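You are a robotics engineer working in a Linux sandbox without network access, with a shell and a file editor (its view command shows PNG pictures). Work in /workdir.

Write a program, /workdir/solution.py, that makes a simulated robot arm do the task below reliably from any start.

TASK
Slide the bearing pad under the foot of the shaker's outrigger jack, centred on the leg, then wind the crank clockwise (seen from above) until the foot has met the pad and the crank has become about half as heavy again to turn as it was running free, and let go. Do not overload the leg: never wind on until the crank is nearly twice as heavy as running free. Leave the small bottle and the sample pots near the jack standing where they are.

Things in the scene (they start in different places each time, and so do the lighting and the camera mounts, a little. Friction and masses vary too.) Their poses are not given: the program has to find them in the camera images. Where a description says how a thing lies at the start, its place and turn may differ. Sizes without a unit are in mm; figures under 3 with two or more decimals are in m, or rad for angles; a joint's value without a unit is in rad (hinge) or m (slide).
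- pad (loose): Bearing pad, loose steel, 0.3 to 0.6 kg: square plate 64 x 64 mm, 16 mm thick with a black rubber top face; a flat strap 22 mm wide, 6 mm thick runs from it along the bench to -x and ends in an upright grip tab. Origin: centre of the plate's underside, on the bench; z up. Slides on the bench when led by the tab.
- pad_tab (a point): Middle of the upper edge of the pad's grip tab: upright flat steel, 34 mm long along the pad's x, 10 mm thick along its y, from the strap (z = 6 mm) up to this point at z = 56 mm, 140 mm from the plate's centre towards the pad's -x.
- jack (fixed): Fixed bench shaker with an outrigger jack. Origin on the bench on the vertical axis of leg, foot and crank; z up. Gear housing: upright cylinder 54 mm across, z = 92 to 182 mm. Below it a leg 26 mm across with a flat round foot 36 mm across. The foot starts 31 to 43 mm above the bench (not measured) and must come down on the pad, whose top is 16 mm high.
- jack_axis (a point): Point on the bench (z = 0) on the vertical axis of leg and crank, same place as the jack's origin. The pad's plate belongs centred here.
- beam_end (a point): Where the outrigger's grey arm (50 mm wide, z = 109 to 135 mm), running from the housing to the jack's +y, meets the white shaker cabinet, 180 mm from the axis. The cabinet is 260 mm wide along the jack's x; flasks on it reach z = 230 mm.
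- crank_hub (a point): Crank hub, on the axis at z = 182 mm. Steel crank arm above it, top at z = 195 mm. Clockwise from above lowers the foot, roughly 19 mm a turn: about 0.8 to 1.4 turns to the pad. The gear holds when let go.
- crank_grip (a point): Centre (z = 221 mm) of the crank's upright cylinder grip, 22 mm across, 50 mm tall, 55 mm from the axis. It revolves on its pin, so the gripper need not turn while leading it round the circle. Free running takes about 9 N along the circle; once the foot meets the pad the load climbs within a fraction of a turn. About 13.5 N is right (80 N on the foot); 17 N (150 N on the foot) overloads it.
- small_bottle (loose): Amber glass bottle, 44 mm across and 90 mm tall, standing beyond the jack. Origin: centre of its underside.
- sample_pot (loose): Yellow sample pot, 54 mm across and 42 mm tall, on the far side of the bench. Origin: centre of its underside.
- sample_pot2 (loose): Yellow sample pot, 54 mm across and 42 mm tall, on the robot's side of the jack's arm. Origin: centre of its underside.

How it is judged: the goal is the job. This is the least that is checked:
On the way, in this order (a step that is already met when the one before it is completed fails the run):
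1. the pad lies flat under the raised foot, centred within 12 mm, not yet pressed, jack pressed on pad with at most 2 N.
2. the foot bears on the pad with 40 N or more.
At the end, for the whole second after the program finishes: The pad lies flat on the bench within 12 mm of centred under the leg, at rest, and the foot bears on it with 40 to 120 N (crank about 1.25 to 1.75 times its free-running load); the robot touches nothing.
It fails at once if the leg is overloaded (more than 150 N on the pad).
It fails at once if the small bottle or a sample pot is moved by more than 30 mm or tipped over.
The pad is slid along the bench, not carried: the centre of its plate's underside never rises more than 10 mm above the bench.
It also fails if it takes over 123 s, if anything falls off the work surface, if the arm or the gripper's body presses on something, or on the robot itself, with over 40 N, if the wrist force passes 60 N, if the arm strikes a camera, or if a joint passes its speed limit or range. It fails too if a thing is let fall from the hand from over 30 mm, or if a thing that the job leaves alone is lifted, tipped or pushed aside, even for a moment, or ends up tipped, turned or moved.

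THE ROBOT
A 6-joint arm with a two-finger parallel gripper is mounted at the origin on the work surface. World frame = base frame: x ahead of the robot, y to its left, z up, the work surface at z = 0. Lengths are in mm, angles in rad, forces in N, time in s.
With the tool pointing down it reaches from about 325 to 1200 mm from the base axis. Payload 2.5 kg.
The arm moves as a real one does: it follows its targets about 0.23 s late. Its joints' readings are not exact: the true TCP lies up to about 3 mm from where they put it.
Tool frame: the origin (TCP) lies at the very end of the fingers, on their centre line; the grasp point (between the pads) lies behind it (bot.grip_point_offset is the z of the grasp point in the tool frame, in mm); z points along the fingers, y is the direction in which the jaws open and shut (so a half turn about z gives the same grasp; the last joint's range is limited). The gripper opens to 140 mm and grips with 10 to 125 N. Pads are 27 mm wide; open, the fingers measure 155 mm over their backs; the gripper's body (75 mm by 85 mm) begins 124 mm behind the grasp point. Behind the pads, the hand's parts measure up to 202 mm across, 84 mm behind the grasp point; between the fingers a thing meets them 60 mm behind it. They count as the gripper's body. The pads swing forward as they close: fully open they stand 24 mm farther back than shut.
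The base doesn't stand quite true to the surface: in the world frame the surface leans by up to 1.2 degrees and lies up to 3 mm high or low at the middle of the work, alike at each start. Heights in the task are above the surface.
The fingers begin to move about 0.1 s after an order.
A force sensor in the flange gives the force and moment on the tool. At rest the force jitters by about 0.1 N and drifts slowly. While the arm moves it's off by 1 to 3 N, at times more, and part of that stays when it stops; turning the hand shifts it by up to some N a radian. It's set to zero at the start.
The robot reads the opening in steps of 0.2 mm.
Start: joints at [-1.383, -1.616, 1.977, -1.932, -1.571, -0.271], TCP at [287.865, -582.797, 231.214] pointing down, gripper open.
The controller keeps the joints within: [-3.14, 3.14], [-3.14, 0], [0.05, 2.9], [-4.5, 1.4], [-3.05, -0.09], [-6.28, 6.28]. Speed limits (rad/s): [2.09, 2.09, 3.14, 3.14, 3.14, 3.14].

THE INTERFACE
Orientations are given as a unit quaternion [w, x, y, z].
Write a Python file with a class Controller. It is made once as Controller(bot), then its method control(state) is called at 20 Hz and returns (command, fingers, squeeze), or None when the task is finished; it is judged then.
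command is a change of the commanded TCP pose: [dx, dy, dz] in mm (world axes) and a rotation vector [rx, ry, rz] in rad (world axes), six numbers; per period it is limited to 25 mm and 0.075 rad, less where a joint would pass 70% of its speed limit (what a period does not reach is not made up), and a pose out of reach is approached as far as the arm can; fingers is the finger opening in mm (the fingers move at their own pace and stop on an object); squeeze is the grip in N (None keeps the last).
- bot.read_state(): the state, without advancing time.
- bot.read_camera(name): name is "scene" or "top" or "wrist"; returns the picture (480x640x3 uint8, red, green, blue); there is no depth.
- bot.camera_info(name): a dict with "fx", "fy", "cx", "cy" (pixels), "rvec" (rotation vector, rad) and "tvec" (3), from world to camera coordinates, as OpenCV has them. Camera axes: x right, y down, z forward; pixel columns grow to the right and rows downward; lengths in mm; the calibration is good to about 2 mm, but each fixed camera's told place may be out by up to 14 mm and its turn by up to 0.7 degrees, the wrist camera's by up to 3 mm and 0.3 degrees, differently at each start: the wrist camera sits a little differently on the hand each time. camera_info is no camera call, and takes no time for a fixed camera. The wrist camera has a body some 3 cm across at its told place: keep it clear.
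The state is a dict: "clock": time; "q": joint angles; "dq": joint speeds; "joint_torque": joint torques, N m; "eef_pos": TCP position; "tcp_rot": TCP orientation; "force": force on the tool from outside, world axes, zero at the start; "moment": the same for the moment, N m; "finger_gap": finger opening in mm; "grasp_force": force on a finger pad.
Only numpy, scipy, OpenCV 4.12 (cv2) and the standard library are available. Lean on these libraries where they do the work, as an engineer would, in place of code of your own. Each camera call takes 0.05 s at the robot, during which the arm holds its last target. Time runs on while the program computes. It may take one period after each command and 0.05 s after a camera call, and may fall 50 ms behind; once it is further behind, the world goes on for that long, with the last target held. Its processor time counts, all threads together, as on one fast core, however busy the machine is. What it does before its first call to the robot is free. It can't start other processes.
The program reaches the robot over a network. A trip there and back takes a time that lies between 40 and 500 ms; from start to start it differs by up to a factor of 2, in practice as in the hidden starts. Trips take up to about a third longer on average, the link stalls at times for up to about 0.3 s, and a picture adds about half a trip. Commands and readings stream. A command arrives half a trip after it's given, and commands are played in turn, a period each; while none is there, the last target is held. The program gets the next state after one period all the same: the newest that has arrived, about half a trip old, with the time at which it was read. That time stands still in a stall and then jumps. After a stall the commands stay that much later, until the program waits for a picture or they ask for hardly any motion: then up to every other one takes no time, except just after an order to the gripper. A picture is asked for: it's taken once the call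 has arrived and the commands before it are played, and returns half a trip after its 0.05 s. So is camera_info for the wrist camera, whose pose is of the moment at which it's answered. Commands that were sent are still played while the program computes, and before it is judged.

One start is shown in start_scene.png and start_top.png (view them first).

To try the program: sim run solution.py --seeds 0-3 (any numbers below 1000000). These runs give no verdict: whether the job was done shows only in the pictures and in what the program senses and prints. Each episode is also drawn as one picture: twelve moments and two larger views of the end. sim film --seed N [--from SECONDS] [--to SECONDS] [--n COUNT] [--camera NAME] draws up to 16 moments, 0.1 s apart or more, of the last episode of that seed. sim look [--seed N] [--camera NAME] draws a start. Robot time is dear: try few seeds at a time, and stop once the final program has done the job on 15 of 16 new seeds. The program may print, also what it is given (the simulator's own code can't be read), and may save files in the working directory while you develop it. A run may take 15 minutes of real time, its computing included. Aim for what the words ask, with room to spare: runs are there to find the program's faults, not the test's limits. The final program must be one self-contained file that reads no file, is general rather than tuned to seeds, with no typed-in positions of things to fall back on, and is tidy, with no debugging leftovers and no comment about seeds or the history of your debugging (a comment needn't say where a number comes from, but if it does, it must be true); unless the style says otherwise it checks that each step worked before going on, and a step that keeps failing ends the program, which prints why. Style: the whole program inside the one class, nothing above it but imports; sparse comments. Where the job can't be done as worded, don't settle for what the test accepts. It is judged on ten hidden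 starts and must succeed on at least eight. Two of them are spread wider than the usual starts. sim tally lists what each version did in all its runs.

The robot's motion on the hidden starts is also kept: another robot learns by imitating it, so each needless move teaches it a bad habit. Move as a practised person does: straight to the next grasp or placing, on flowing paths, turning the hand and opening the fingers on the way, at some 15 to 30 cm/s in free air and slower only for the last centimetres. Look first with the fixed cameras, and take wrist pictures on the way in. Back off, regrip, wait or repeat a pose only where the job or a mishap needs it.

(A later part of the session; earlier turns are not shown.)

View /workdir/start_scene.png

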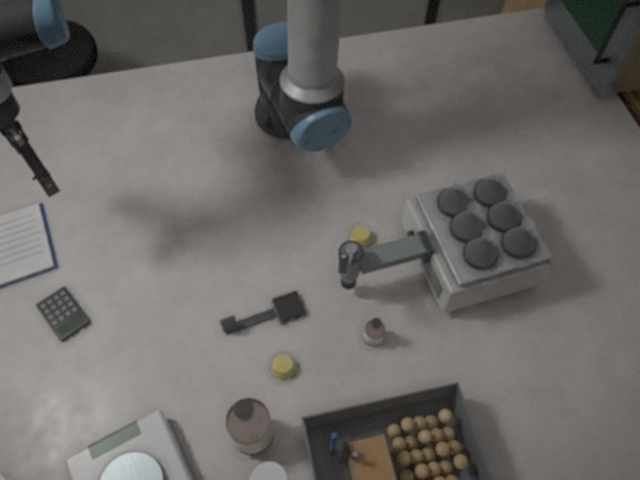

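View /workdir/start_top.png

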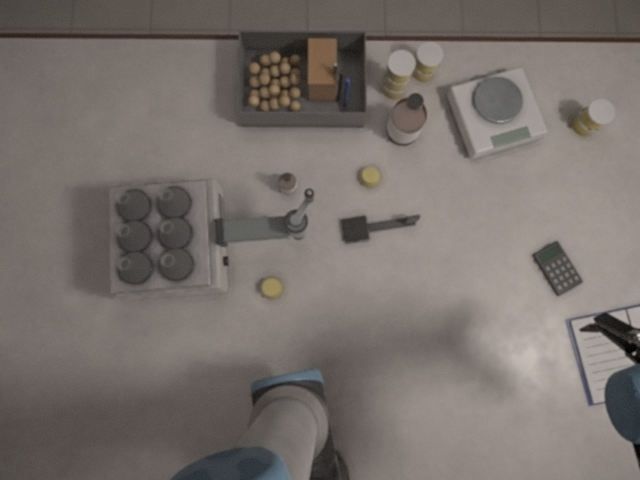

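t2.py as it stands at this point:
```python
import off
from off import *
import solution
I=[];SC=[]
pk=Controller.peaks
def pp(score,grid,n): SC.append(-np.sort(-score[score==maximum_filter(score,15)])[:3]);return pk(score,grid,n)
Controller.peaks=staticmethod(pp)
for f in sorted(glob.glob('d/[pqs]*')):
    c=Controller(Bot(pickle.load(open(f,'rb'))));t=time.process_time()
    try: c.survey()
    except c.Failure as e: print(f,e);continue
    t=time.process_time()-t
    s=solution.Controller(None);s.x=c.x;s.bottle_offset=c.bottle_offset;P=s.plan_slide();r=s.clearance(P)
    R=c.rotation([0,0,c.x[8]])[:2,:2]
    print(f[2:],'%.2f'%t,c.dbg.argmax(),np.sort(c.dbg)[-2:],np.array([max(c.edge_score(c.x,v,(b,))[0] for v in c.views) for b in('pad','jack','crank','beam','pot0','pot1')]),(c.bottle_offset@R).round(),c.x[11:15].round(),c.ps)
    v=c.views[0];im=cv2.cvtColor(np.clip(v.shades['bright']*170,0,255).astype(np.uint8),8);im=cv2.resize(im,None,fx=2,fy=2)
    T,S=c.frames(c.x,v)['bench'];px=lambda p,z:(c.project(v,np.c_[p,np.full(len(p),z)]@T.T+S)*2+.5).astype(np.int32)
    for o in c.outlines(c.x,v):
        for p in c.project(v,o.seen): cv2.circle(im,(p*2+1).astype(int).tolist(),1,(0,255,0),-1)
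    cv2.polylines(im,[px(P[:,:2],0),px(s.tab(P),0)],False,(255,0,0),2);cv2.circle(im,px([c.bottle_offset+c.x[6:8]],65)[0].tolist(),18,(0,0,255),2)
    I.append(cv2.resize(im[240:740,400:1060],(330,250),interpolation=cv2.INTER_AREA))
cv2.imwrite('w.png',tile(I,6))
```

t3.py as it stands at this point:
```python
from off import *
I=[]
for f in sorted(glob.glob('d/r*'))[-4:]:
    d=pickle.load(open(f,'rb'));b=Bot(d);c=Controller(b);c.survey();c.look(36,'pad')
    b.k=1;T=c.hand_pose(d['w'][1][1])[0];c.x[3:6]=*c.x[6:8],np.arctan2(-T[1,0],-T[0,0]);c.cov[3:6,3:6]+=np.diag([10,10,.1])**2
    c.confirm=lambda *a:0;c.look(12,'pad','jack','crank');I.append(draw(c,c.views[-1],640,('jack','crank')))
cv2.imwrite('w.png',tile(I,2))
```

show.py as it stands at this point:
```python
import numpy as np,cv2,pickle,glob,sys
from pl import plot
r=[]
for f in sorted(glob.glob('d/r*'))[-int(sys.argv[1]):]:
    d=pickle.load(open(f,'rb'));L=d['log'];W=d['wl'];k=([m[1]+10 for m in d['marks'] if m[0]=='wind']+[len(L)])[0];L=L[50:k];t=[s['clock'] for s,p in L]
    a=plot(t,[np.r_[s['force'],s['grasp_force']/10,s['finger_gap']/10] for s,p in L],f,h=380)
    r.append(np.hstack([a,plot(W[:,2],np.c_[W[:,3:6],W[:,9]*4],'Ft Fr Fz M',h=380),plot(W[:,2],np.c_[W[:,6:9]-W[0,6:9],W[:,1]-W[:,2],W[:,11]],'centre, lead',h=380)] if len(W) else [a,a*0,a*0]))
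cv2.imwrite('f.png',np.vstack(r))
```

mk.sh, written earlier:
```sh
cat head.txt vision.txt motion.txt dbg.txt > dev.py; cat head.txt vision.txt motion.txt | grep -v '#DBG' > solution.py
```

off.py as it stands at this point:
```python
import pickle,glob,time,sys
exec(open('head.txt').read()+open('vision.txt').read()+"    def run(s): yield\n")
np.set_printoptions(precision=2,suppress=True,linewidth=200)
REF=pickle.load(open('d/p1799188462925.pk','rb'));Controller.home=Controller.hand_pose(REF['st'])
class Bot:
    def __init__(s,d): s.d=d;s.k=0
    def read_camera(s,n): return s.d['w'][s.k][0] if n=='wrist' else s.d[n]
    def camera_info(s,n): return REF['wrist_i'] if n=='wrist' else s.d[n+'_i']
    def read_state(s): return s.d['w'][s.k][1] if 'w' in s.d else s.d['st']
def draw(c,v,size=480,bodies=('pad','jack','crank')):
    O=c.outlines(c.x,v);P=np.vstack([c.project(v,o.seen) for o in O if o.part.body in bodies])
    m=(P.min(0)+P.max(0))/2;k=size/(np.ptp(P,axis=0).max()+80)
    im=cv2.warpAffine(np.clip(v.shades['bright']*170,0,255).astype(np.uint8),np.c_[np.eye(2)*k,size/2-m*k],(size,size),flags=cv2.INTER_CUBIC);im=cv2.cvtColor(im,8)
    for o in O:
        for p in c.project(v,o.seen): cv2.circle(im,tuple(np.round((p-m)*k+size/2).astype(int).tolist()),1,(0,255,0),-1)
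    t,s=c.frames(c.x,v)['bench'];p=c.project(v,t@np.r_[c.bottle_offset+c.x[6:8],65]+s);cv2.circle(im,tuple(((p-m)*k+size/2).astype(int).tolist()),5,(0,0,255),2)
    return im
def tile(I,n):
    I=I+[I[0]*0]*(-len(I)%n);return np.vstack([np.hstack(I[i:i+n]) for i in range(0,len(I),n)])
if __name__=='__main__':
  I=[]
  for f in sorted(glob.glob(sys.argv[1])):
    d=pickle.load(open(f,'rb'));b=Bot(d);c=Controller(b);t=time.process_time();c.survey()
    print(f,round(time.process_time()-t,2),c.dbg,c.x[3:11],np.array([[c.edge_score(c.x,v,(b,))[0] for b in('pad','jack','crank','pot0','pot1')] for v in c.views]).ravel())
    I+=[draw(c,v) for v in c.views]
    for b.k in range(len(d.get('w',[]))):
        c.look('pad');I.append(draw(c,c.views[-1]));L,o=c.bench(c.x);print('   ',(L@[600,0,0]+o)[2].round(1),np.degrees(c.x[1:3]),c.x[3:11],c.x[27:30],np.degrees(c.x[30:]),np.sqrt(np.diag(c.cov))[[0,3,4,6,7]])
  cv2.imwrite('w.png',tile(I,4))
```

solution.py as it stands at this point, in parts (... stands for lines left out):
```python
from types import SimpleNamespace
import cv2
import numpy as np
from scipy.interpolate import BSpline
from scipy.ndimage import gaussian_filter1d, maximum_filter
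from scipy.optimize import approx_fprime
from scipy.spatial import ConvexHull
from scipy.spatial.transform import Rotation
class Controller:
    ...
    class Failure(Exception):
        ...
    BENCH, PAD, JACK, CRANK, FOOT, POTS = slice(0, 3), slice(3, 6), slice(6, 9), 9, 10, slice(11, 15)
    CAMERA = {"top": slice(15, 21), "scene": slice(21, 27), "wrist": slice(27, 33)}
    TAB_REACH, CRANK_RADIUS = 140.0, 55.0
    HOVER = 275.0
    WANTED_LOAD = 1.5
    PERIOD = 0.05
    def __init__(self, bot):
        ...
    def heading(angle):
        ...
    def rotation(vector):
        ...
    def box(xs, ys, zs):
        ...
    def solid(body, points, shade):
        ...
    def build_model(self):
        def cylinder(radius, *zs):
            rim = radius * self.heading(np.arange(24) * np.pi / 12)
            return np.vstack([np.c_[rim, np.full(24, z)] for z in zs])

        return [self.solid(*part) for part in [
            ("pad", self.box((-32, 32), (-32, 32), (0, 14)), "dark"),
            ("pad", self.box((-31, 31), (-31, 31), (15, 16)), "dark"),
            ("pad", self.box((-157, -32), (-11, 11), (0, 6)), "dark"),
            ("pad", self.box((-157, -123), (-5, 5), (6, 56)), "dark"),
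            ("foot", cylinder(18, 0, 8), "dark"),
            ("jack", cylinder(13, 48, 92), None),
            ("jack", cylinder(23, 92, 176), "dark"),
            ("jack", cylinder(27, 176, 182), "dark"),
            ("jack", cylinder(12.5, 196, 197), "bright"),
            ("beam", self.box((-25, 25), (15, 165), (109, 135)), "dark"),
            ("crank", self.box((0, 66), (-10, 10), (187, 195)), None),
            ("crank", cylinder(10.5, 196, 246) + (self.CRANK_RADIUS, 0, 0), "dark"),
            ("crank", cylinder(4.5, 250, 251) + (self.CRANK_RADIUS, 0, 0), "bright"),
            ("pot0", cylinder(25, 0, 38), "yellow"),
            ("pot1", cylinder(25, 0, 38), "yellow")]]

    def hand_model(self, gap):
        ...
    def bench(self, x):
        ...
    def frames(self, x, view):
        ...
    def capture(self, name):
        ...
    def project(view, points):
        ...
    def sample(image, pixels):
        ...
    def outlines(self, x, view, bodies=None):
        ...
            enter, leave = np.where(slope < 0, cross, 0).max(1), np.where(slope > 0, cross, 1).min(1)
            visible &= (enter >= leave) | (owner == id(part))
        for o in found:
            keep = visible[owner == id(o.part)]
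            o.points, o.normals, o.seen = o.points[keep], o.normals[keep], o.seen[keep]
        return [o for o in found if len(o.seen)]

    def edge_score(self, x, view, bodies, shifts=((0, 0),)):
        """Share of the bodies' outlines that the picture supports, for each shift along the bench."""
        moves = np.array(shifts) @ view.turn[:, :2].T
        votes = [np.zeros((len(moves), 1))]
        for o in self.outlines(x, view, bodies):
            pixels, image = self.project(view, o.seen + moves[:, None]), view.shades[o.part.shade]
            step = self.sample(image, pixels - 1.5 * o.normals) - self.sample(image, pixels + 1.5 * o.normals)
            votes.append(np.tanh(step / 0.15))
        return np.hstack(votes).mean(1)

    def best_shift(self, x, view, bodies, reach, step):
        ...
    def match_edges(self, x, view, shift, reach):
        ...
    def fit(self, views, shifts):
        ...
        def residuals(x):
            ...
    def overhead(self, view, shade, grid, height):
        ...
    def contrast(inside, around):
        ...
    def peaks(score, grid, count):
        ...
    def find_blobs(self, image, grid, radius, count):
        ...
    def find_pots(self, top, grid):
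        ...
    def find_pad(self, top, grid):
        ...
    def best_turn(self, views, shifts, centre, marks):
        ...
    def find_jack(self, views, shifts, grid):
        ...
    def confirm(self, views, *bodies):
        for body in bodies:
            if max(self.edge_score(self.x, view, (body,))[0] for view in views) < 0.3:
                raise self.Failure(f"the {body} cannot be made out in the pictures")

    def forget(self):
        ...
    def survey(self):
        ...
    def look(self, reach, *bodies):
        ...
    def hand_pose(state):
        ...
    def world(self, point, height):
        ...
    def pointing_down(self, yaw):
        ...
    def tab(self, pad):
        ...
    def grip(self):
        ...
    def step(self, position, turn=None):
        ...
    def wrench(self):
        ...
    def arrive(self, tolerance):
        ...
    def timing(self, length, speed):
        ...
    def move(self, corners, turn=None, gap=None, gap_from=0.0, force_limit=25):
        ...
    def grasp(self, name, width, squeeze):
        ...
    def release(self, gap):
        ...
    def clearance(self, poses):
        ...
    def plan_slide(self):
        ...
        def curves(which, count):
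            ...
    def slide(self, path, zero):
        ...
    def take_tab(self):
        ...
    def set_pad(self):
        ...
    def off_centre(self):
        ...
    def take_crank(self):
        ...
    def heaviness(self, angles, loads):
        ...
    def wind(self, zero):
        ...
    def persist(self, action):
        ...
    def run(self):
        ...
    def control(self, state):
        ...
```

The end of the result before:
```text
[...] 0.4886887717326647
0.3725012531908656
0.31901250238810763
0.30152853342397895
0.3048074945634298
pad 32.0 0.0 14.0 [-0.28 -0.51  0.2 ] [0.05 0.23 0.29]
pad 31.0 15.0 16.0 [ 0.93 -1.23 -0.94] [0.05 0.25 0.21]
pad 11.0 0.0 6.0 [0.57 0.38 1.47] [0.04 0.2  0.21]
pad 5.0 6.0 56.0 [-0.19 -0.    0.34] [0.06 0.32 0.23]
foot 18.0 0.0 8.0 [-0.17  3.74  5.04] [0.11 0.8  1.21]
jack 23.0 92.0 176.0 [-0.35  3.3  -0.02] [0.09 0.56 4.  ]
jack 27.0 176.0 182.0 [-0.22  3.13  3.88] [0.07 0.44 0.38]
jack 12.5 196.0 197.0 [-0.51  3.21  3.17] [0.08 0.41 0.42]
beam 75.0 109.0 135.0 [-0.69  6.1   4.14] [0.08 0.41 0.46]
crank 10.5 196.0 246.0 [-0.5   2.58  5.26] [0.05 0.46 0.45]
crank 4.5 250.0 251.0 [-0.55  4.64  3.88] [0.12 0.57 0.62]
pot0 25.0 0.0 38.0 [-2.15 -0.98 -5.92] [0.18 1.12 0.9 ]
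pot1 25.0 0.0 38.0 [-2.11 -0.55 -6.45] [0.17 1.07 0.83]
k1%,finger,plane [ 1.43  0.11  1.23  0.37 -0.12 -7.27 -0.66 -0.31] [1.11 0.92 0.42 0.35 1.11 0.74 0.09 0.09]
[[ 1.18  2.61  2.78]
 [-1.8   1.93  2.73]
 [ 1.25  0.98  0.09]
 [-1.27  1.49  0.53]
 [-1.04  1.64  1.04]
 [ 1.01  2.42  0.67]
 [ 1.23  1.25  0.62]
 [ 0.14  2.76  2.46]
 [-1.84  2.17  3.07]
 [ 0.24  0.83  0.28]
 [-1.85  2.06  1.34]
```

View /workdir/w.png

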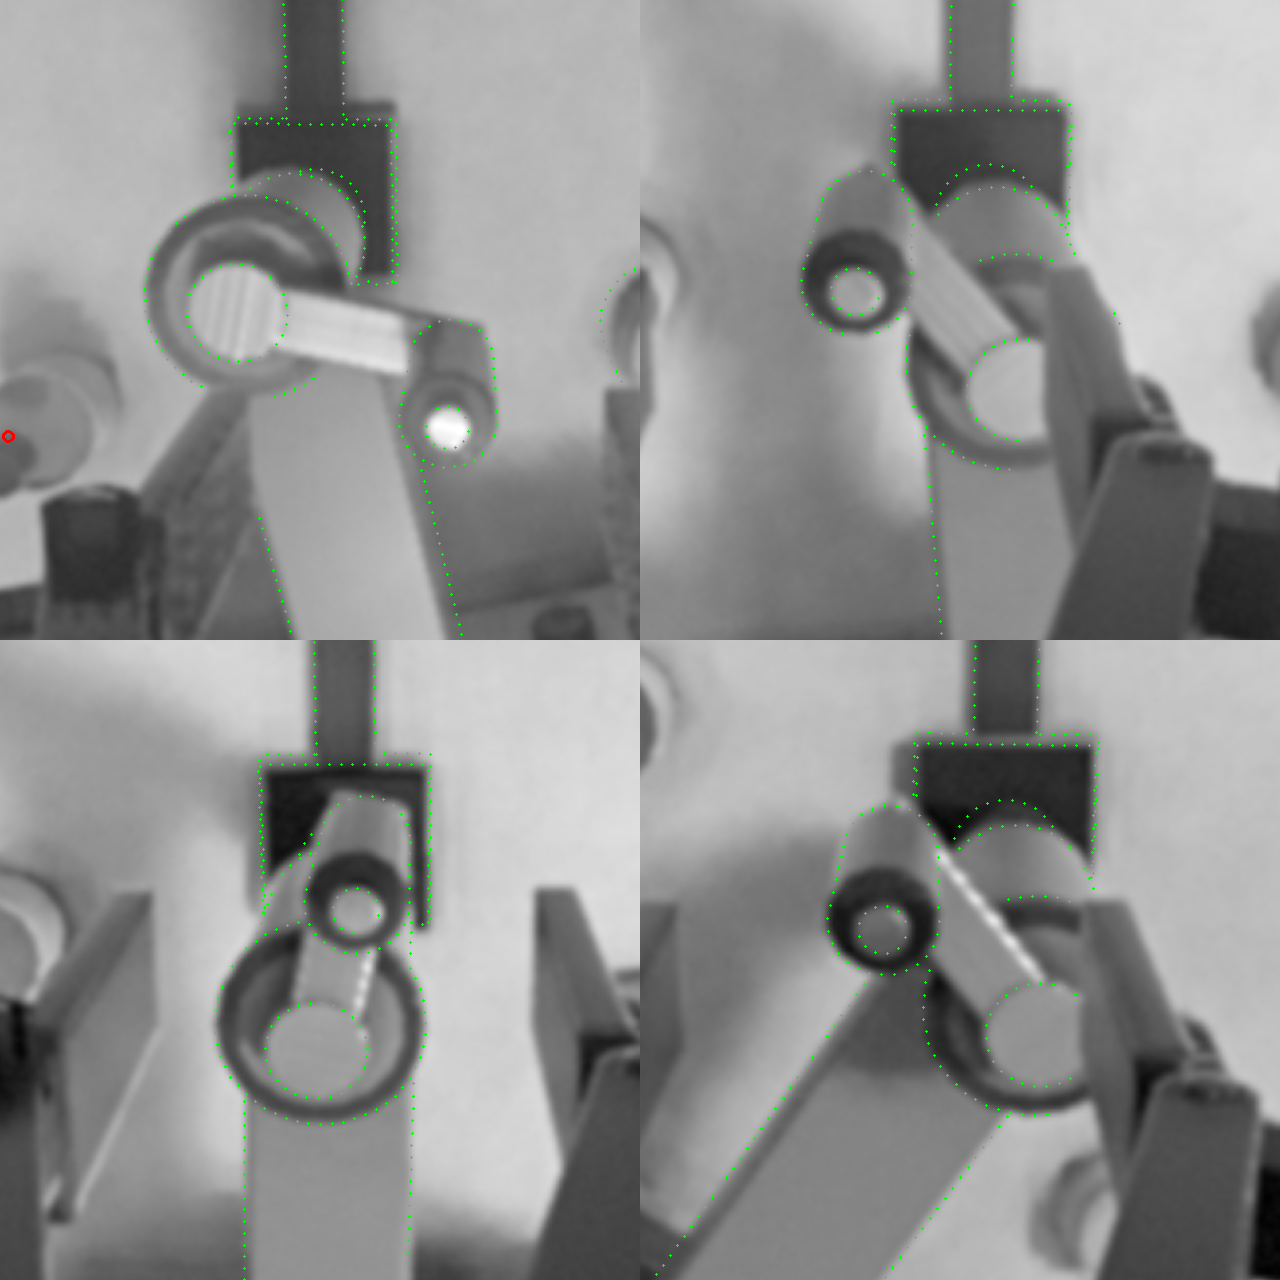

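```bash
cd /workdir; python3 - <<'E'
s=open('vision.txt').read()
s=s.replace('''("crank", cylinder(10.5, 196, 246) + (self.CRANK_RADIUS, 0, 0), "dark"),''','''("crank", cylinder(10.5, 196, 244) + (self.CRANK_RADIUS, 0, 0), "dark"),
            ("crank", cylinder(10.5, 245, 246) + (self.CRANK_RADIUS, 0, 0), "dark"),''')
s=s.replace("(-31, 31), (-31, 31)","(-32, 32), (-32, 32)").replace("cylinder(25, 0, 38)","cylinder(24, 0, 35)")
s=s.replace("shifts=((0, 0),)):","shifts=((0, 0),), either_way=False):").replace("votes.append(np.tanh(step / 0.15))","votes.append(np.tanh((abs(step) if either_way else step) / 0.15))")
s=s.replace("self.edge_score(self.x, view, (body,))[0] for view in views) < 0.3:","self.edge_score(self.x, view, (body,), either_way=True)[0] for view in views) < 0.4:").replace("view,(b,))[0]","view,(b,),either_way=True)[0]")
open('vision.txt','w').write(s)
E
sh mk.sh; python3 t2.py | awk -F'[' '{print $2,$3}' | sort | sed -n '1,3p;38,50p'; python3 t3.py; sim run dev.py --seeds 10,118,111,3 | grep -v -e drawn -e ' go ' -e grasp -e slide; python3 show.py 4; cat solution.py
```

View /workdir/f.png

```text
0.91 2.95]  0.94 0.92 0.84 0.12 0.45 0.58] 
0.92 2.83]   0.94  0.9   0.88 -0.04  0.57  0.54] 
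0.92 3.19]  0.97 0.78 0.91 0.36 0.47 0.5 ] 
1.3  3.32]  0.93 0.77 0.9  0.38 0.52 0.54] 
1.37 3.02]  0.94 0.74 0.9  0.44 0.57 0.55] 
1.41 2.63]  0.97 0.87 0.91 0.13 0.4  0.53] 
1.53 2.7 ]  0.95 0.74 0.81 0.09 0.52 0.58] 
1.94 2.95]  0.92 0.59 0.81 0.59 0.48 0.62] 
   scores [0.69]
   scores [0.8  0.81 0.76]
   scores [0.79]
   scores [0.85 0.82 0.86]
   scores [0.83]
   scores [0.87 0.88 0.91]
   scores [0.85]
   scores [0.91 0.83 0.86]
seed 10: ran (26.17 s, 0.49 s of it while the program computed)
  peaks (forces smoothed over 0.04 s; joint_speed as a share of its limit): {'wrist_N': 13.92, 'joint_speed': 0.24}
  printed:
       scores [0.83]
      4.3 descend pad-jack [-120.69  -34.03] jack [579.29 -28.99   6.     4.23  36.31] z -1.9 [-0.09 -0.15] cam [-1.86  1.43  1.22]
    plan [ 0.   0.  -0.5] 30.363170761242117
       scores [0.85 0.88 0.92]
     11.9 descend pad-jack [ 2.21 -1.53] jack [578.24 -28.45   6.     4.24  36.18] z -4.3 [-0.04 -0.05] cam [-1.85  1.43  1.25]
     14.4 wind
     23.1 release
    Done: pad 2.7 mm off centre, 1.23 turns, crank at 1.47 times its free-running load.
    d/r1799218360_578.pk
seed 118: ran (24.99 s, 0.48 s of it while the program computed)
  peaks (forces smoothed over 0.04 s; joint_speed as a share of its limit): {'wrist_N': 15.18, 'joint_speed': 0.34}
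  printed:
       scores [0.81]
      3.3 descend pad-jack [ -65.09 -371.35] jack [583.88 106.99   6.18   4.32  35.58] z -2.4 [-0.16  0.43] cam [-1.25 -0.28  0.43]
    plan [ 0.   0.  -0.1] 31.797977198566613
       scores [0.8  0.84 0.85]
     11.6 descend pad-jack [ 2.29 -6.11] jack [583.03 108.38   6.14   4.31  34.69] z -3.2 [-0.16  0.52] cam [-1.17 -0.37  0.46]
     13.8 wind
     22.1 release
    Done: pad 6.5 mm off centre, 1.22 turns, crank at 1.47 times its free-running load.
    d/r1799218360_575.pk
seed 111: ran (22.97 s, 0.48 s of it while the program computed)
  peaks (forces smoothed over 0.04 s; joint_speed as a share of its limit): {'wrist_N': 13.89, 'joint_speed': 0.22}
  printed:
       scores [0.77]
      3.7 descend pad-jack [ -22.6 -138. ] jack [605.22 -39.62   6.13   3.33  34.52] z -1.8 [ 0.14 -0.27] cam [ 0.43  0.98 -0.57]
    plan [ 0.   0.  -0.2] 49.171994811568396
       scores [0.9  0.83 0.83]
     11.1 descend pad-jack [ 0.38 -1.06] jack [604.91 -36.72   6.13   3.34  34.76] z -4.8 [-0.01 -0.42] cam [ 0.45  1.03 -0.54]
     13.3 wind
     20.1 release
    Done: pad 1.1 mm off centre, 1.07 turns, crank at 1.47 times its free-running load.
    d/r1799218359_600.pk
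seed 3: ran (30.26 s, 0.48 s of it while the program computed)
  peaks (forces smoothed over 0.04 s; joint_speed as a share of its limit): {'wrist_N': 16.79, 'joint_speed': 0.21}
  printed:
       scores [0.75]
      4.0 descend pad-jack [ -89.84 -260.19] jack [577.97  16.17   0.13   0.03  40.42] z -0.6 [-0.42  0.16] cam [-0.29  0.2  -1.81]
    plan [ 0.   0.  -0.3] 55.15186399944636
       scores [0.91 0.88 0.94]
     12.6 descend pad-jack [-1.05  2.65] jack [579.42  16.67   0.14   0.01  40.92] z -2.9 [-0.75 -0.02] cam [ 0.06 -0.11 -1.69]
     15.1 wind
     27.1 release
    Done: pad 2.9 mm off centre, 1.51 turns, crank at 1.47 times its free-running load.
    d/r1799218365_578.pk
4 run
from types import SimpleNamespace

import cv2
import numpy as np
from scipy.interpolate import BSpline
from scipy.ndimage import gaussian_filter1d, maximum_filter
from scipy.optimize import approx_fprime
from scipy.spatial import ConvexHull
from scipy.spatial.transform import Rotation


class Controller:
    """Slides the bearing pad under the jack and winds the foot down onto it."""

    class Failure(Exception):
        pass

    # Layout of the estimate: bench height and lean, poses on the bench, camera mounting errors.
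    BENCH, PAD, JACK, CRANK, FOOT, POTS = slice(0, 3), slice(3, 6), slice(6, 9), 9, 10, slice(11, 15)
    CAMERA = {"top": slice(15, 21), "scene": slice(21, 27), "wrist": slice(27, 33)}
    TAB_REACH, CRANK_RADIUS = 140.0, 55.0
    HOVER = 275.0
    WANTED_LOAD = 1.5
    PERIOD = 0.05

    def __init__(self, bot):
        cv2.setNumThreads(1)
        self.bot = bot
        self.parts = self.build_model()
        self.job = self.run()

    # ---- Scene model

    @staticmethod
    def heading(angle):
        return np.stack([np.cos(angle), np.sin(angle)], -1)

    @staticmethod
    def rotation(vector):
        return cv2.Rodrigues(np.array(vector, float))[0]

    @staticmethod
    def box(xs, ys, zs):
        return np.array([(x, y, z) for x in xs for y in ys for z in zs], float)

    @staticmethod
    def solid(body, points, shade):
        """A convex part; shade tells how it stands out, None if it only hides other parts."""
        faces = np.unique(ConvexHull(points).equations.round(5), axis=0)
        return SimpleNamespace(body=body, points=points, faces=faces, shade=shade)

    def build_model(self):
        def cylinder(radius, *zs):
            rim = radius * self.heading(np.arange(24) * np.pi / 12)
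            return np.vstack([np.c_[rim, np.full(24, z)] for z in zs])

        return [self.solid(*part) for part in [
            ("pad", self.box((-32, 32), (-32, 32), (0, 14)), "dark"),
            ("pad", self.box((-32, 32), (-32, 32), (15, 16)), "dark"),
            ("pad", self.box((-157, -32), (-11, 11), (0, 6)), "dark"),
            ("pad", self.box((-157, -123), (-5, 5), (6, 56)), "dark"),
            ("foot", cylinder(18, 0, 8), "dark"),
            ("jack", cylinder(13, 48, 92), None),
            ("jack", cylinder(23, 92, 176), "dark"),
            ("jack", cylinder(27, 176, 182), "dark"),
            ("jack", cylinder(12.5, 196, 197), "bright"),
            ("beam", self.box((-25, 25), (15, 165), (109, 135)), "dark"),
            ("crank", self.box((0, 66), (-10, 10), (187, 195)), None),
            ("crank", cylinder(10.5, 196, 244) + (self.CRANK_RADIUS, 0, 0), "dark"),
            ("crank", cylinder(10.5, 245, 246) + (self.CRANK_RADIUS, 0, 0), "dark"),
            ("crank", cylinder(4.5, 250, 251) + (self.CRANK_RADIUS, 0, 0), "bright"),
            ("pot0", cylinder(24, 0, 35), "yellow"),
            ("pot1", cylinder(24, 0, 35), "yellow")]]

    def hand_model(self, gap):
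        wide_open = gap > 139
        tip, inner = -24 * (gap / 140) ** 3, gap / 2
        parts = [self.solid("hand", self.box((-20, 20), (-45, 45), (-200, -142)), None)]
        for side in ((1, 1, 1), (1, -1, 1)):
            finger = self.box((-13.5, 13.5), (inner, inner + 7.5), (tip - 65, tip))
            links = np.vstack([self.box((-19, 19), (inner - 3, inner + 33), (tip - 75, tip - 58)),
                               self.box((-21, 21), (8, 65), (-165, -152))])
            parts += [self.solid("hand", finger * side, "dark" if wide_open else None),
                      self.solid("hand", links * side, None)]
        return parts

    def bench(self, x):
        height, *lean = x[self.BENCH]
        turn = self.rotation([*lean, 0])
        return turn, self.middle - turn @ self.middle + (0, 0, height)

    def frames(self, x, view):
        """Each body's pose in the camera's frame."""
        error = x[self.CAMERA[view.name]]
        skew = self.rotation(error[3:])
        cam_turn, cam_shift = skew @ view.turn, skew @ view.shift + error[:3]
        lean, origin = self.bench(x)
        turn, shift = cam_turn @ lean, cam_turn @ origin + cam_shift
        pad, jack, pots = x[self.PAD], x[self.JACK], x[self.POTS]
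        poses = {"bench": (0, 0, 0, 0), "pad": (*pad[:2], 0, pad[2]), "jack": (*jack[:2], 0, 0),
                 "beam": (*jack[:2], 0, jack[2]), "foot": (*jack[:2], x[self.FOOT], 0),
                 "crank": (*jack[:2], 0, x[self.CRANK]), "pot0": (*pots[:2], 0, 0), "pot1": (*pots[2:], 0, 0)}
        frames = {body: (turn @ self.rotation([0, 0, p[3]]), turn @ p[:3] + shift) for body, p in poses.items()}
        frames["hand"] = cam_turn @ view.hand[0], cam_turn @ view.hand[1] + cam_shift
        return frames

    # ---- Vision

    def capture(self, name):
        image = self.bot.read_camera(name).astype(np.float32)
        state = self.bot.read_state()
        hand = self.hand_pose(state)
        info = self.cameras[name]
        turn, shift = self.rotation(info["rvec"]), np.array(info["tvec"])
        if name == "wrist":
            shift = shift + turn @ self.home[1]
            turn = turn @ self.home[0] @ hand[0].T
            shift = shift - turn @ hand[1]
        image *= 1 / np.median(image[::8, ::8], axis=(0, 1))
        red, green, blue = cv2.split(cv2.GaussianBlur(image, (0, 0), 0.7))
        grey = (red + green + blue) / 3
        light = cv2.GaussianBlur(image ** 2.2, (0, 0), 0.7) @ np.float32([[1, 1], [1, 1], [1, -2]]) / 6
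        return SimpleNamespace(
            name=name, turn=turn, shift=shift, hand=hand,
            focal=np.array([info["fx"], info["fy"]]), centre=np.array([info["cx"], info["cy"]]),
            parts=self.parts + (self.hand_model(state["finger_gap"]) if name == "wrist" else []),
            linear={"bright": light[..., 0].copy(), "dark": -light[..., 0], "yellow": light[..., 1].copy()},
            shades={"bright": grey, "dark": -grey, "yellow": (grey - blue) / (grey + 0.1),
                    "amber": (red - green - 0.8 * abs(green - blue)) / (grey + 0.2)})

    @staticmethod
    def project(view, points):
        return points[..., :2] / points[..., 2:] * view.focal + view.centre

    @staticmethod
    def sample(image, pixels):
        return cv2.remap(image, pixels.astype(np.float32), None, cv2.INTER_LINEAR, borderMode=cv2.BORDER_REPLICATE)

    def outlines(self, x, view, bodies=None):
        """Points along the visible silhouette of each part, with their outward image normals."""
        frames, found = self.frames(x, view), []
        for part in view.parts:
            if part.shade is None or (bodies and part.body not in bodies):
                continue
            turn, shift = frames[part.body]
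            pixels = self.project(view, part.points @ turn.T + shift)
            loop = cv2.convexHull(pixels.astype(np.float32), returnPoints=False).ravel()
            loop = np.r_[loop, loop[0]]
            sides = np.diff(pixels[loop], axis=0)
            lengths = np.linalg.norm(sides, axis=1)
            run = np.r_[0, lengths.cumsum()]
            stations = np.arange(1.5, run[-1], 3)
            points = np.column_stack([np.interp(stations, run, c) for c in part.points[loop].T])
            normals = (sides[:, ::-1] * (1, -1) / lengths[:, None])[np.searchsorted(run, stations) - 1]
            found.append(SimpleNamespace(part=part, points=points, normals=normals, seen=points @ turn.T + shift))
        seen = np.vstack([o.seen for o in found])
        owner = np.concatenate([[id(o.part)] * len(o.seen) for o in found])
        visible = (abs(self.project(view, seen) - (320, 240)) < (314, 234)).all(1)
        for part in view.parts:
            turn, shift = frames[part.body]
            normals = part.faces[:, :3] @ turn.T
            slope = seen @ normals.T + 1e-9
            cross = (normals @ shift - part.faces[:, 3] + 0.5) / slope
            enter, leave = np.where(slope < 0, cross, 0).max(1), np.where(slope > 0, cross, 1).min(1)
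            visible &= (enter >= leave) | (owner == id(part))
        for o in found:
            keep = visible[owner == id(o.part)]
            o.points, o.normals, o.seen = o.points[keep], o.normals[keep], o.seen[keep]
        return [o for o in found if len(o.seen)]

    def edge_score(self, x, view, bodies, shifts=((0, 0),), either_way=False):
        """Share of the bodies' outlines that the picture supports, for each shift along the bench."""
        moves = np.array(shifts) @ view.turn[:, :2].T
        votes = [np.zeros((len(moves), 1))]
        for o in self.outlines(x, view, bodies):
            pixels, image = self.project(view, o.seen + moves[:, None]), view.shades[o.part.shade]
            step = self.sample(image, pixels - 1.5 * o.normals) - self.sample(image, pixels + 1.5 * o.normals)
            votes.append(np.tanh((abs(step) if either_way else step) / 0.15))
        return np.hstack(votes).mean(1)

    def best_shift(self, x, view, bodies, reach, step):
        shifts = np.mgrid[-reach:reach + 1:step, -reach:reach + 1:step].reshape(2, -1).T
        scores = self.edge_score(x, view, bodies, shifts)
        return scores.max(), shifts[scores.argmax()]

    def match_edges(self, x, view, shift, reach):
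        offsets = np.arange(-reach - 1, reach + 1.1, 0.5)
        found = self.outlines(x, view)
        for o in found:
            move = 0 if o.part.body == "hand" else view.turn[:, :2] @ shift
            pixels = self.project(view, o.seen + move)
            profile = self.sample(view.linear[o.part.shade], pixels[:, None] + offsets[:, None] * o.normals[:, None])
            drop = profile[:, :-2] - profile[:, 2:]
            peak = (drop[:, 1:-1] * np.exp(-0.5 * (offsets[2:-2] / reach) ** 2)).argmax(1)
            a, b, c = (drop[np.arange(len(peak)), peak + k] for k in range(3))
            fine = np.clip(0.25 * (c - a) / np.maximum(2 * b - a - c, 1e-6), -0.5, 0.5)
            o.edge = pixels + (offsets[peak + 2] + fine)[:, None] * o.normals
            o.weight = np.clip((b - 0.015) / 0.06, 0, 0.15 if o.part.shade == "yellow" else 1)
        return found

    def fit(self, views, shifts):
        """Robust iterated Kalman update of the whole estimate from the edges in the views."""
        x, prior = self.x.copy(), np.linalg.inv(self.cov)

        def residuals(x):
            errors = []
            for view, found in zip(views, matches):
                frames = self.frames(x, view)
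                for o in found:
                    turn, shift = frames[o.part.body]
                    errors.append(((self.project(view, o.points @ turn.T + shift) - o.edge) * o.normals).sum(1))
            return np.concatenate(errors)

        for reach in (6, 3, 2):
            matches = [self.match_edges(x, view, shift, reach) for view, shift in zip(views, shifts)]
            strength = np.concatenate([o.weight for found in matches for o in found])
            jacobian = approx_fprime(x, residuals, 1e-5)
            for scale in np.geomspace(reach / 2, 0.6, 6):
                errors = residuals(x)
                weighted = jacobian.T * strength / (1 + (errors / max(scale, np.median(abs(errors)))) ** 2)
                cov = np.linalg.inv(prior + weighted @ jacobian)
                x -= cov @ (weighted @ errors + prior @ (x - self.x))
            shifts = np.zeros((len(views), 2))
        self.x, self.cov = x, cov

    def overhead(self, view, shade, grid, height):
        turn, shift = self.frames(self.x, view)["bench"]
        pixels = self.project(view, grid @ turn[:, :2].T + turn[:, 2] * height + shift)
        return self.sample(view.shades[shade], pixels)

    @staticmethod
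    def contrast(inside, around):
        around = around & ~inside
< truncated lines 299-384 >
... [1, 4] + [50] * 4
                                     + fixed * 2 + [1.7] * 3 + [0.003] * 3))
        self.middle = np.zeros(3)

    def survey(self):
        self.forget()
        self.cameras = {name: self.bot.camera_info(name) for name in self.CAMERA}
        views = top, scene = self.capture("top"), self.capture("scene")
        grid = np.dstack(np.mgrid[220:1000:3, -560:560:3]).astype(float)
        self.find_pad(top, grid)
        self.find_pots(top, grid)
        shifts = [np.zeros(2), self.best_shift(self.x, scene, ("pad", "pot0", "pot1"), 60, 3)[1]]
        self.find_jack(views, shifts, grid)
        self.middle[:2] = (self.x[self.PAD][:2] + self.x[self.JACK][:2]) / 2
        self.fit(views, shifts)
        self.confirm(views, "pad", "jack", "crank")
        near = np.dstack(np.mgrid[-240:241:3, -240:241:3])
        amber = sum(self.overhead(view, "amber", near + self.x[self.JACK][:2], 65) for view in views)
        self.bottle_offset = self.find_blobs(amber, near, 20, 1)[0]

    def look(self, reach, *bodies):
        view = self.capture("wrist")
        before = self.x.copy(), self.cov.copy()
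        self.cov[self.JACK, self.JACK] += np.diag([2, 2, 0.01]) ** 2
        self.cov[self.CRANK, self.CRANK] += 0.05 ** 2
        self.fit([view], [self.best_shift(self.x, view, bodies + ("pot0", "pot1"), reach, reach // 12)[1]])
        try:
            self.confirm([view], *bodies)
        except self.Failure:
            self.x, self.cov = before
            raise

    @staticmethod
    def hand_pose(state):
        return Rotation.from_quat(np.roll(state["tcp_rot"], -1)).as_matrix(), np.array(state["eef_pos"])

    # ---- Motion

    def world(self, point, height):
        lean, origin = self.bench(self.x)
        return lean @ (*point, height) + origin

    def pointing_down(self, yaw):
        return self.bench(self.x)[0] @ self.rotation([0, 0, yaw]) @ np.diag([1.0, -1, -1])

    def tab(self, pad):
        return pad[..., :2] - self.TAB_REACH * self.heading(pad[..., 2])

    def grip(self):
        return self.x[self.JACK][:2] + self.CRANK_RADIUS * self.heading(self.x[self.CRANK])

    def step(self, position, turn=None):
        shift = position - self.position
        twist = np.zeros(3) if turn is None else Rotation.from_matrix(turn @ self.turn.T).as_rotvec()
        twist *= 0.07 / max(np.linalg.norm(twist), 0.07)
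        self.position, self.turn = position, self.rotation(twist) @ self.turn
        return np.r_[shift, twist], self.gap, self.squeeze

    def wrench(self):
        return np.array([self.state["force"], self.state["moment"]])

    def arrive(self, tolerance):
        for _ in range(50):
            if np.linalg.norm(self.state["eef_pos"] - self.position) < tolerance:
                return
            yield self.step(self.position)
        raise self.Failure("the arm did not reach its target")

    def timing(self, length, speed):
        """Distance covered after each period: a smooth start and slow last centimetres."""
        s = np.linspace(0, length, 400)
        middle = (s[1:] + s[:-1]) / 2
        rate = np.minimum(np.sqrt(1400 * np.minimum(middle, length - middle)), 35 + 4 * (length - middle))
        t = np.r_[0, np.cumsum(np.diff(s) / np.minimum(rate, speed))]
        ticks = np.arange(-3, t[-1] / self.PERIOD + 5) * self.PERIOD
        return gaussian_filter1d(np.interp(ticks, t, s), 1.6, radius=3, mode="nearest")[1:]

    def move(self, corners, turn=None, gap=None, gap_from=0.0, force_limit=25):
        """Follow a polygon with rounded corners, setting the fingers after a share of the way."""
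        corners = np.array([self.position, *corners])
        degree = min(2, len(corners) - 1)
        knots = np.r_[[0] * degree, np.linspace(0, 1, len(corners) - degree + 1), [1] * degree]
        path = BSpline(knots, corners, degree)(np.linspace(0, 1, 200))
        run = np.r_[0, np.linalg.norm(np.diff(path, axis=0), axis=1).cumsum()]
        first = self.turn
        twist = Rotation.from_matrix((first if turn is None else turn) @ first.T).as_rotvec()
        for s in self.timing(run[-1], min(280, 0.7 * run[-1] / (np.linalg.norm(twist) + 1e-6))):
            if gap is not None and s >= gap_from * run[-1]:
                self.gap = gap
            share = np.sin(min(s / run[-1] / 0.9, 1) * np.pi / 2) ** 2
            yield self.step(np.array([np.interp(s, run, c) for c in path.T]), self.rotation(twist * share) @ first)
            if np.linalg.norm(self.state["force"]) > force_limit:
                raise self.Failure("the hand met something on its way")

    def grasp(self, name, width, squeeze):
        """Close on a thing and return the force and moment of the still empty hand."""
        self.gap, self.squeeze = 0, squeeze
        empty, held = [self.wrench()], 0
        for _ in range(60):
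            yield self.step(self.position)
            gap = self.state["finger_gap"]
            if gap > width + 10:
                empty.append(self.wrench())
            held = held + 1 if abs(gap - width) < 5 and self.state["grasp_force"] > 0.4 * squeeze else 0
            if held == 2:
                return np.median(empty[-5:], axis=0)
        raise self.Failure(f"the fingers did not close on the {name}")

    def release(self, gap):
        self.gap = gap
        for _ in range(60):
            yield self.step(self.position)
            if self.state["grasp_force"] < 2:
                return
        raise self.Failure("the fingers did not open")

    # ---- The pad

    def clearance(self, poses):
        """Distances from pad and hand to each thing nearby, for an array of pad poses."""
        axis, beam = self.x[self.JACK][:2], self.heading(self.x[self.JACK][2] + np.pi / 2)
        plate, strap = (0, 32, 32), (-95, 63, 11)
        fingers, links, hand = ((-self.TAB_REACH, *half) for half in ((15, 30), (22, 55), (45, 70)))
        things = [(pot, 27, (plate, strap, fingers)) for pot in self.x[self.POTS].reshape(2, 2)]
        things += [(axis + self.bottle_offset, 28, (plate, strap, links)), (self.grip(), 11, (hand,))]
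        things += [(axis + reach * beam, 30, (hand,)) for reach in (0, 90, 180)]
        forward, left = self.heading(poses[..., 2]), self.heading(poses[..., 2] + np.pi / 2)
        distances = []
        for centre, radius, boxes in things:
            along, across = (((centre - poses[..., :2]) * d).sum(-1) for d in (forward, left))
            distances += [np.hypot(np.maximum(abs(along - at) - length, 0), np.maximum(abs(across) - width, 0)) - radius
                          for at, length, width in boxes]
        return np.array(distances)

    def plan_slide(self):
        """The shortest smooth run of pad poses to the leg that keeps clear of everything."""
        start, jack = self.x[self.PAD], self.x[self.JACK]
        in_line = (jack[2] + np.pi / 2 - start[2] + np.pi) % (2 * np.pi) - np.pi
        options = np.mgrid[-120:121:40, -120:121:40, -1:1.01:0.1].reshape(3, -1).T
        ends = (*jack[:2], start[2]) + options * (0, 0, 1)
        bends = (start + ends) / 2 + options * (1, 1, 0)

        def curves(which, count):
            u = np.linspace(0, 1, count)[:, None, None]
            return (1 - u) ** 2 * start + 2 * u * (1 - u) * bends[which] + u ** 2 * ends[which]

        paths = curves(slice(None), 20)
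        room = self.clearance(paths)
        wanted = np.minimum(room[:, 0], 30)
        cost = sum(np.linalg.norm(np.diff(p, axis=0), axis=2).sum(0) for p in (paths[..., :2], self.tab(paths)))
        cost += 100 * (options[:, 2] ** 2 + (options[:, 2] - in_line) ** 2) + ((wanted - room.min(1)).clip(0) ** 2).sum(0)
        best = cost.argmin()
        if (room[:, :, best].min(1) < wanted[:, best] - 24).any():
            raise self.Failure("there is no clear way to slide the pad under the jack")
        return curves([best], 200)[:, 0]

    def slide(self, path, zero):
        """Lead the held pad along path, feeling for the bench so that it stays down on it."""
        tabs = self.tab(path)
        travel = np.maximum(*(np.linalg.norm(np.diff(p, axis=0), axis=1) for p in (tabs, path[:, :2])))
        run = np.r_[0, travel.cumsum()]
        lean, origin, first = self.bench(self.x)[0], self.position.copy(), self.turn
        stations = self.timing(run[-1], 150)
        self.cov[self.PAD, self.PAD] += np.diag([10, 10, 0.1]) ** 2
        for s, stride in zip(stations, np.diff(stations, prepend=0)):
            dx, dy, yaw = (np.interp(s, run, c - c[0]) for c in (*tabs.T, path[:, 2]))
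            force = (self.wrench() - zero)[0]
            if np.linalg.norm(force[:2]) > 25 or force[2] > 45:
                raise self.Failure("the pad is blocked")
            origin[2] += 0.005 * (force[2] - 6) - 0.012 * stride * np.clip(1 - force[2] / 4, 0, 1)
            yield self.step(origin + lean @ (dx, dy, 0), self.rotation(lean[:, 2] * yaw) @ first)
            self.x[self.PAD] = [np.interp(s, run, c) for c in path.T]

    def take_tab(self):
        pad = self.x[self.PAD]
        height = 260 if np.linalg.norm(self.tab(pad) - self.x[self.JACK][:2]) < 330 else 170
        yield from self.move([self.world(self.tab(pad), height)], self.pointing_down(pad[2] + np.pi))
        yield from self.arrive(3)
        self.look(36, "pad")
        pad = self.x[self.PAD]
        way_down = [self.world(self.tab(pad), z) for z in (110, 22)]
        yield from self.move(way_down, self.pointing_down(pad[2] + np.pi), gap=40)
        yield from self.arrive(8)
        return (yield from self.grasp("tab", 10, 80))

    def set_pad(self):
        """Slide the pad under the leg, and check its place on the way to the crank."""
        zero = yield from self.take_tab()
        yield from self.slide(self.plan_slide(), zero)
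        yield from self.arrive(6)
        yield from self.release(40)
        tab = self.tab(self.x[self.PAD])
        way_up = [self.world(tab, 220), self.world(tab, 295), self.world(self.grip(), self.HOVER)]
        yield from self.move(way_up, gap=65, gap_from=0.7)
        yield from self.arrive(3)
        self.look(12, "pad", "jack", "crank")
        if self.off_centre() > 7:
            raise self.Failure(f"the pad lies {self.off_centre():.0f} mm off the leg's axis")

    def off_centre(self):
        return np.linalg.norm((self.x[self.PAD] - self.x[self.JACK])[:2])

    # ---- The crank

    def take_crank(self):
        if self.repeating:
            self.look(12, "jack", "crank")
        yield from self.move([self.world(self.grip(), z) for z in (255, 207)], gap=65)
        yield from self.arrive(8)
        return (yield from self.grasp("crank", 22, 60))

    def heaviness(self, angles, loads):
        """The crank's present load over its free-running load."""
        angles, loads = np.array(angles), np.array(loads)
        if angles[-1] < 2.5:
            return 1.0
        free = np.median(loads[(angles > 0.4) & (angles < angles[-1] - 1.2)])
        if free <= 0:
            raise self.Failure("the crank does not follow the hand")
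        return np.mean(loads[-3:]) / free

    def wind(self, zero):
        """Lead the grip round its circle, slowing as the load nears the wanted one."""
        lean, start = self.bench(self.x)[0][:, :2], self.x[self.CRANK]
        centre = self.position - self.CRANK_RADIUS * lean @ self.heading(start)
        sent = turned = rate = 0.0
        angles, forces, moments = [], [], []
        deadline = self.state["clock"] + 50
        while sent < 1.9 * 2 * np.pi and self.state["clock"] < deadline:
            x, y = (self.state["eef_pos"] - centre) @ lean
            turned += (start - turned - np.arctan2(y, x) + np.pi) % (2 * np.pi) - np.pi
            outward, backward = lean @ self.heading(start - turned), lean @ self.heading(start - turned + np.pi / 2)
            force, moment = self.wrench() - zero
            if np.linalg.norm(force) > 40:
                raise self.Failure("the crank binds")
            if self.state["finger_gap"] < 14:
                raise self.Failure("the crank slipped out of the fingers")
            angles.append(turned)
            forces.append(force @ backward)
            moments.append(moment @ outward)
            # The moment at the flange measures the load with far less noise; the force is a safeguard.
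            ratio = max(self.heaviness(angles, moments), self.heaviness(angles, forces) - 0.2)
            if ratio > self.WANTED_LOAD - 0.03:
                if turned < np.pi:
                    raise self.Failure("the crank became heavy before the foot could have met the pad")
                return ratio, turned / (2 * np.pi)
            # Readings come late, so the command never leads them by more than the load has room for.
            room = (self.WANTED_LOAD - ratio) / 0.8
            if ratio < 1.15:
                room += max(0.7 * 2 * np.pi - turned, 0)
            pace = np.interp(sent, (3.8, 5.0), (1.6, 0.75))
            rate = min(max(4 * (turned + room - sent), 0), pace, rate + 0.15)
            sent += rate * self.PERIOD
            centre += 0.004 * (force @ outward) * outward + (0, 0, 0.003 * force[2])
            # The arm's lag shrinks a circle, the more so the faster it is drawn.
            radius = self.CRANK_RADIUS * np.hypot(1, 0.13 * rate)
            yield self.step(centre + radius * lean @ self.heading(start - sent))
        raise self.Failure("the crank did not become heavy enough")

    # ---- The job

    def persist(self, action):
        """Run a step, letting go and backing off for another try if it fails."""
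        for attempt in range(3):
            self.repeating = attempt > 0
            try:
                return (yield from action() or ())
            except self.Failure as reason:
                if attempt == 2:
                    raise
                print(f"Trying again: {reason}.")
            if self.gap < 140 and self.position[2] < self.HOVER - 25:
                yield from self.release(max(self.gap, 40))
                yield from self.move([(*self.position[:2], self.HOVER)], force_limit=50)
                yield from self.arrive(3)

    def run(self):
        self.home = self.turn, self.position = self.hand_pose(self.state)
        self.gap, self.squeeze = 140, 40
        try:
            yield from self.persist(self.survey)
            yield from self.persist(self.set_pad)
            zero = yield from self.persist(self.take_crank)
            ratio, turns = yield from self.wind(zero)
            yield from self.release(50)
            yield from self.move([self.position + (0, 0, 60)])
            print(f"Done: pad {self.off_centre():.1f} mm off centre, {turns:.2f} turns, "
                  f"crank at {ratio:.2f} times its free-running load.")
        except self.Failure as reason:
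            print(f"Stopped: {reason}.")
            self.gap = max(self.gap, 45)
            for _ in range(10):
                yield self.step(self.position)

    def control(self, state):
        self.state = state
        return next(self.job, None)
```

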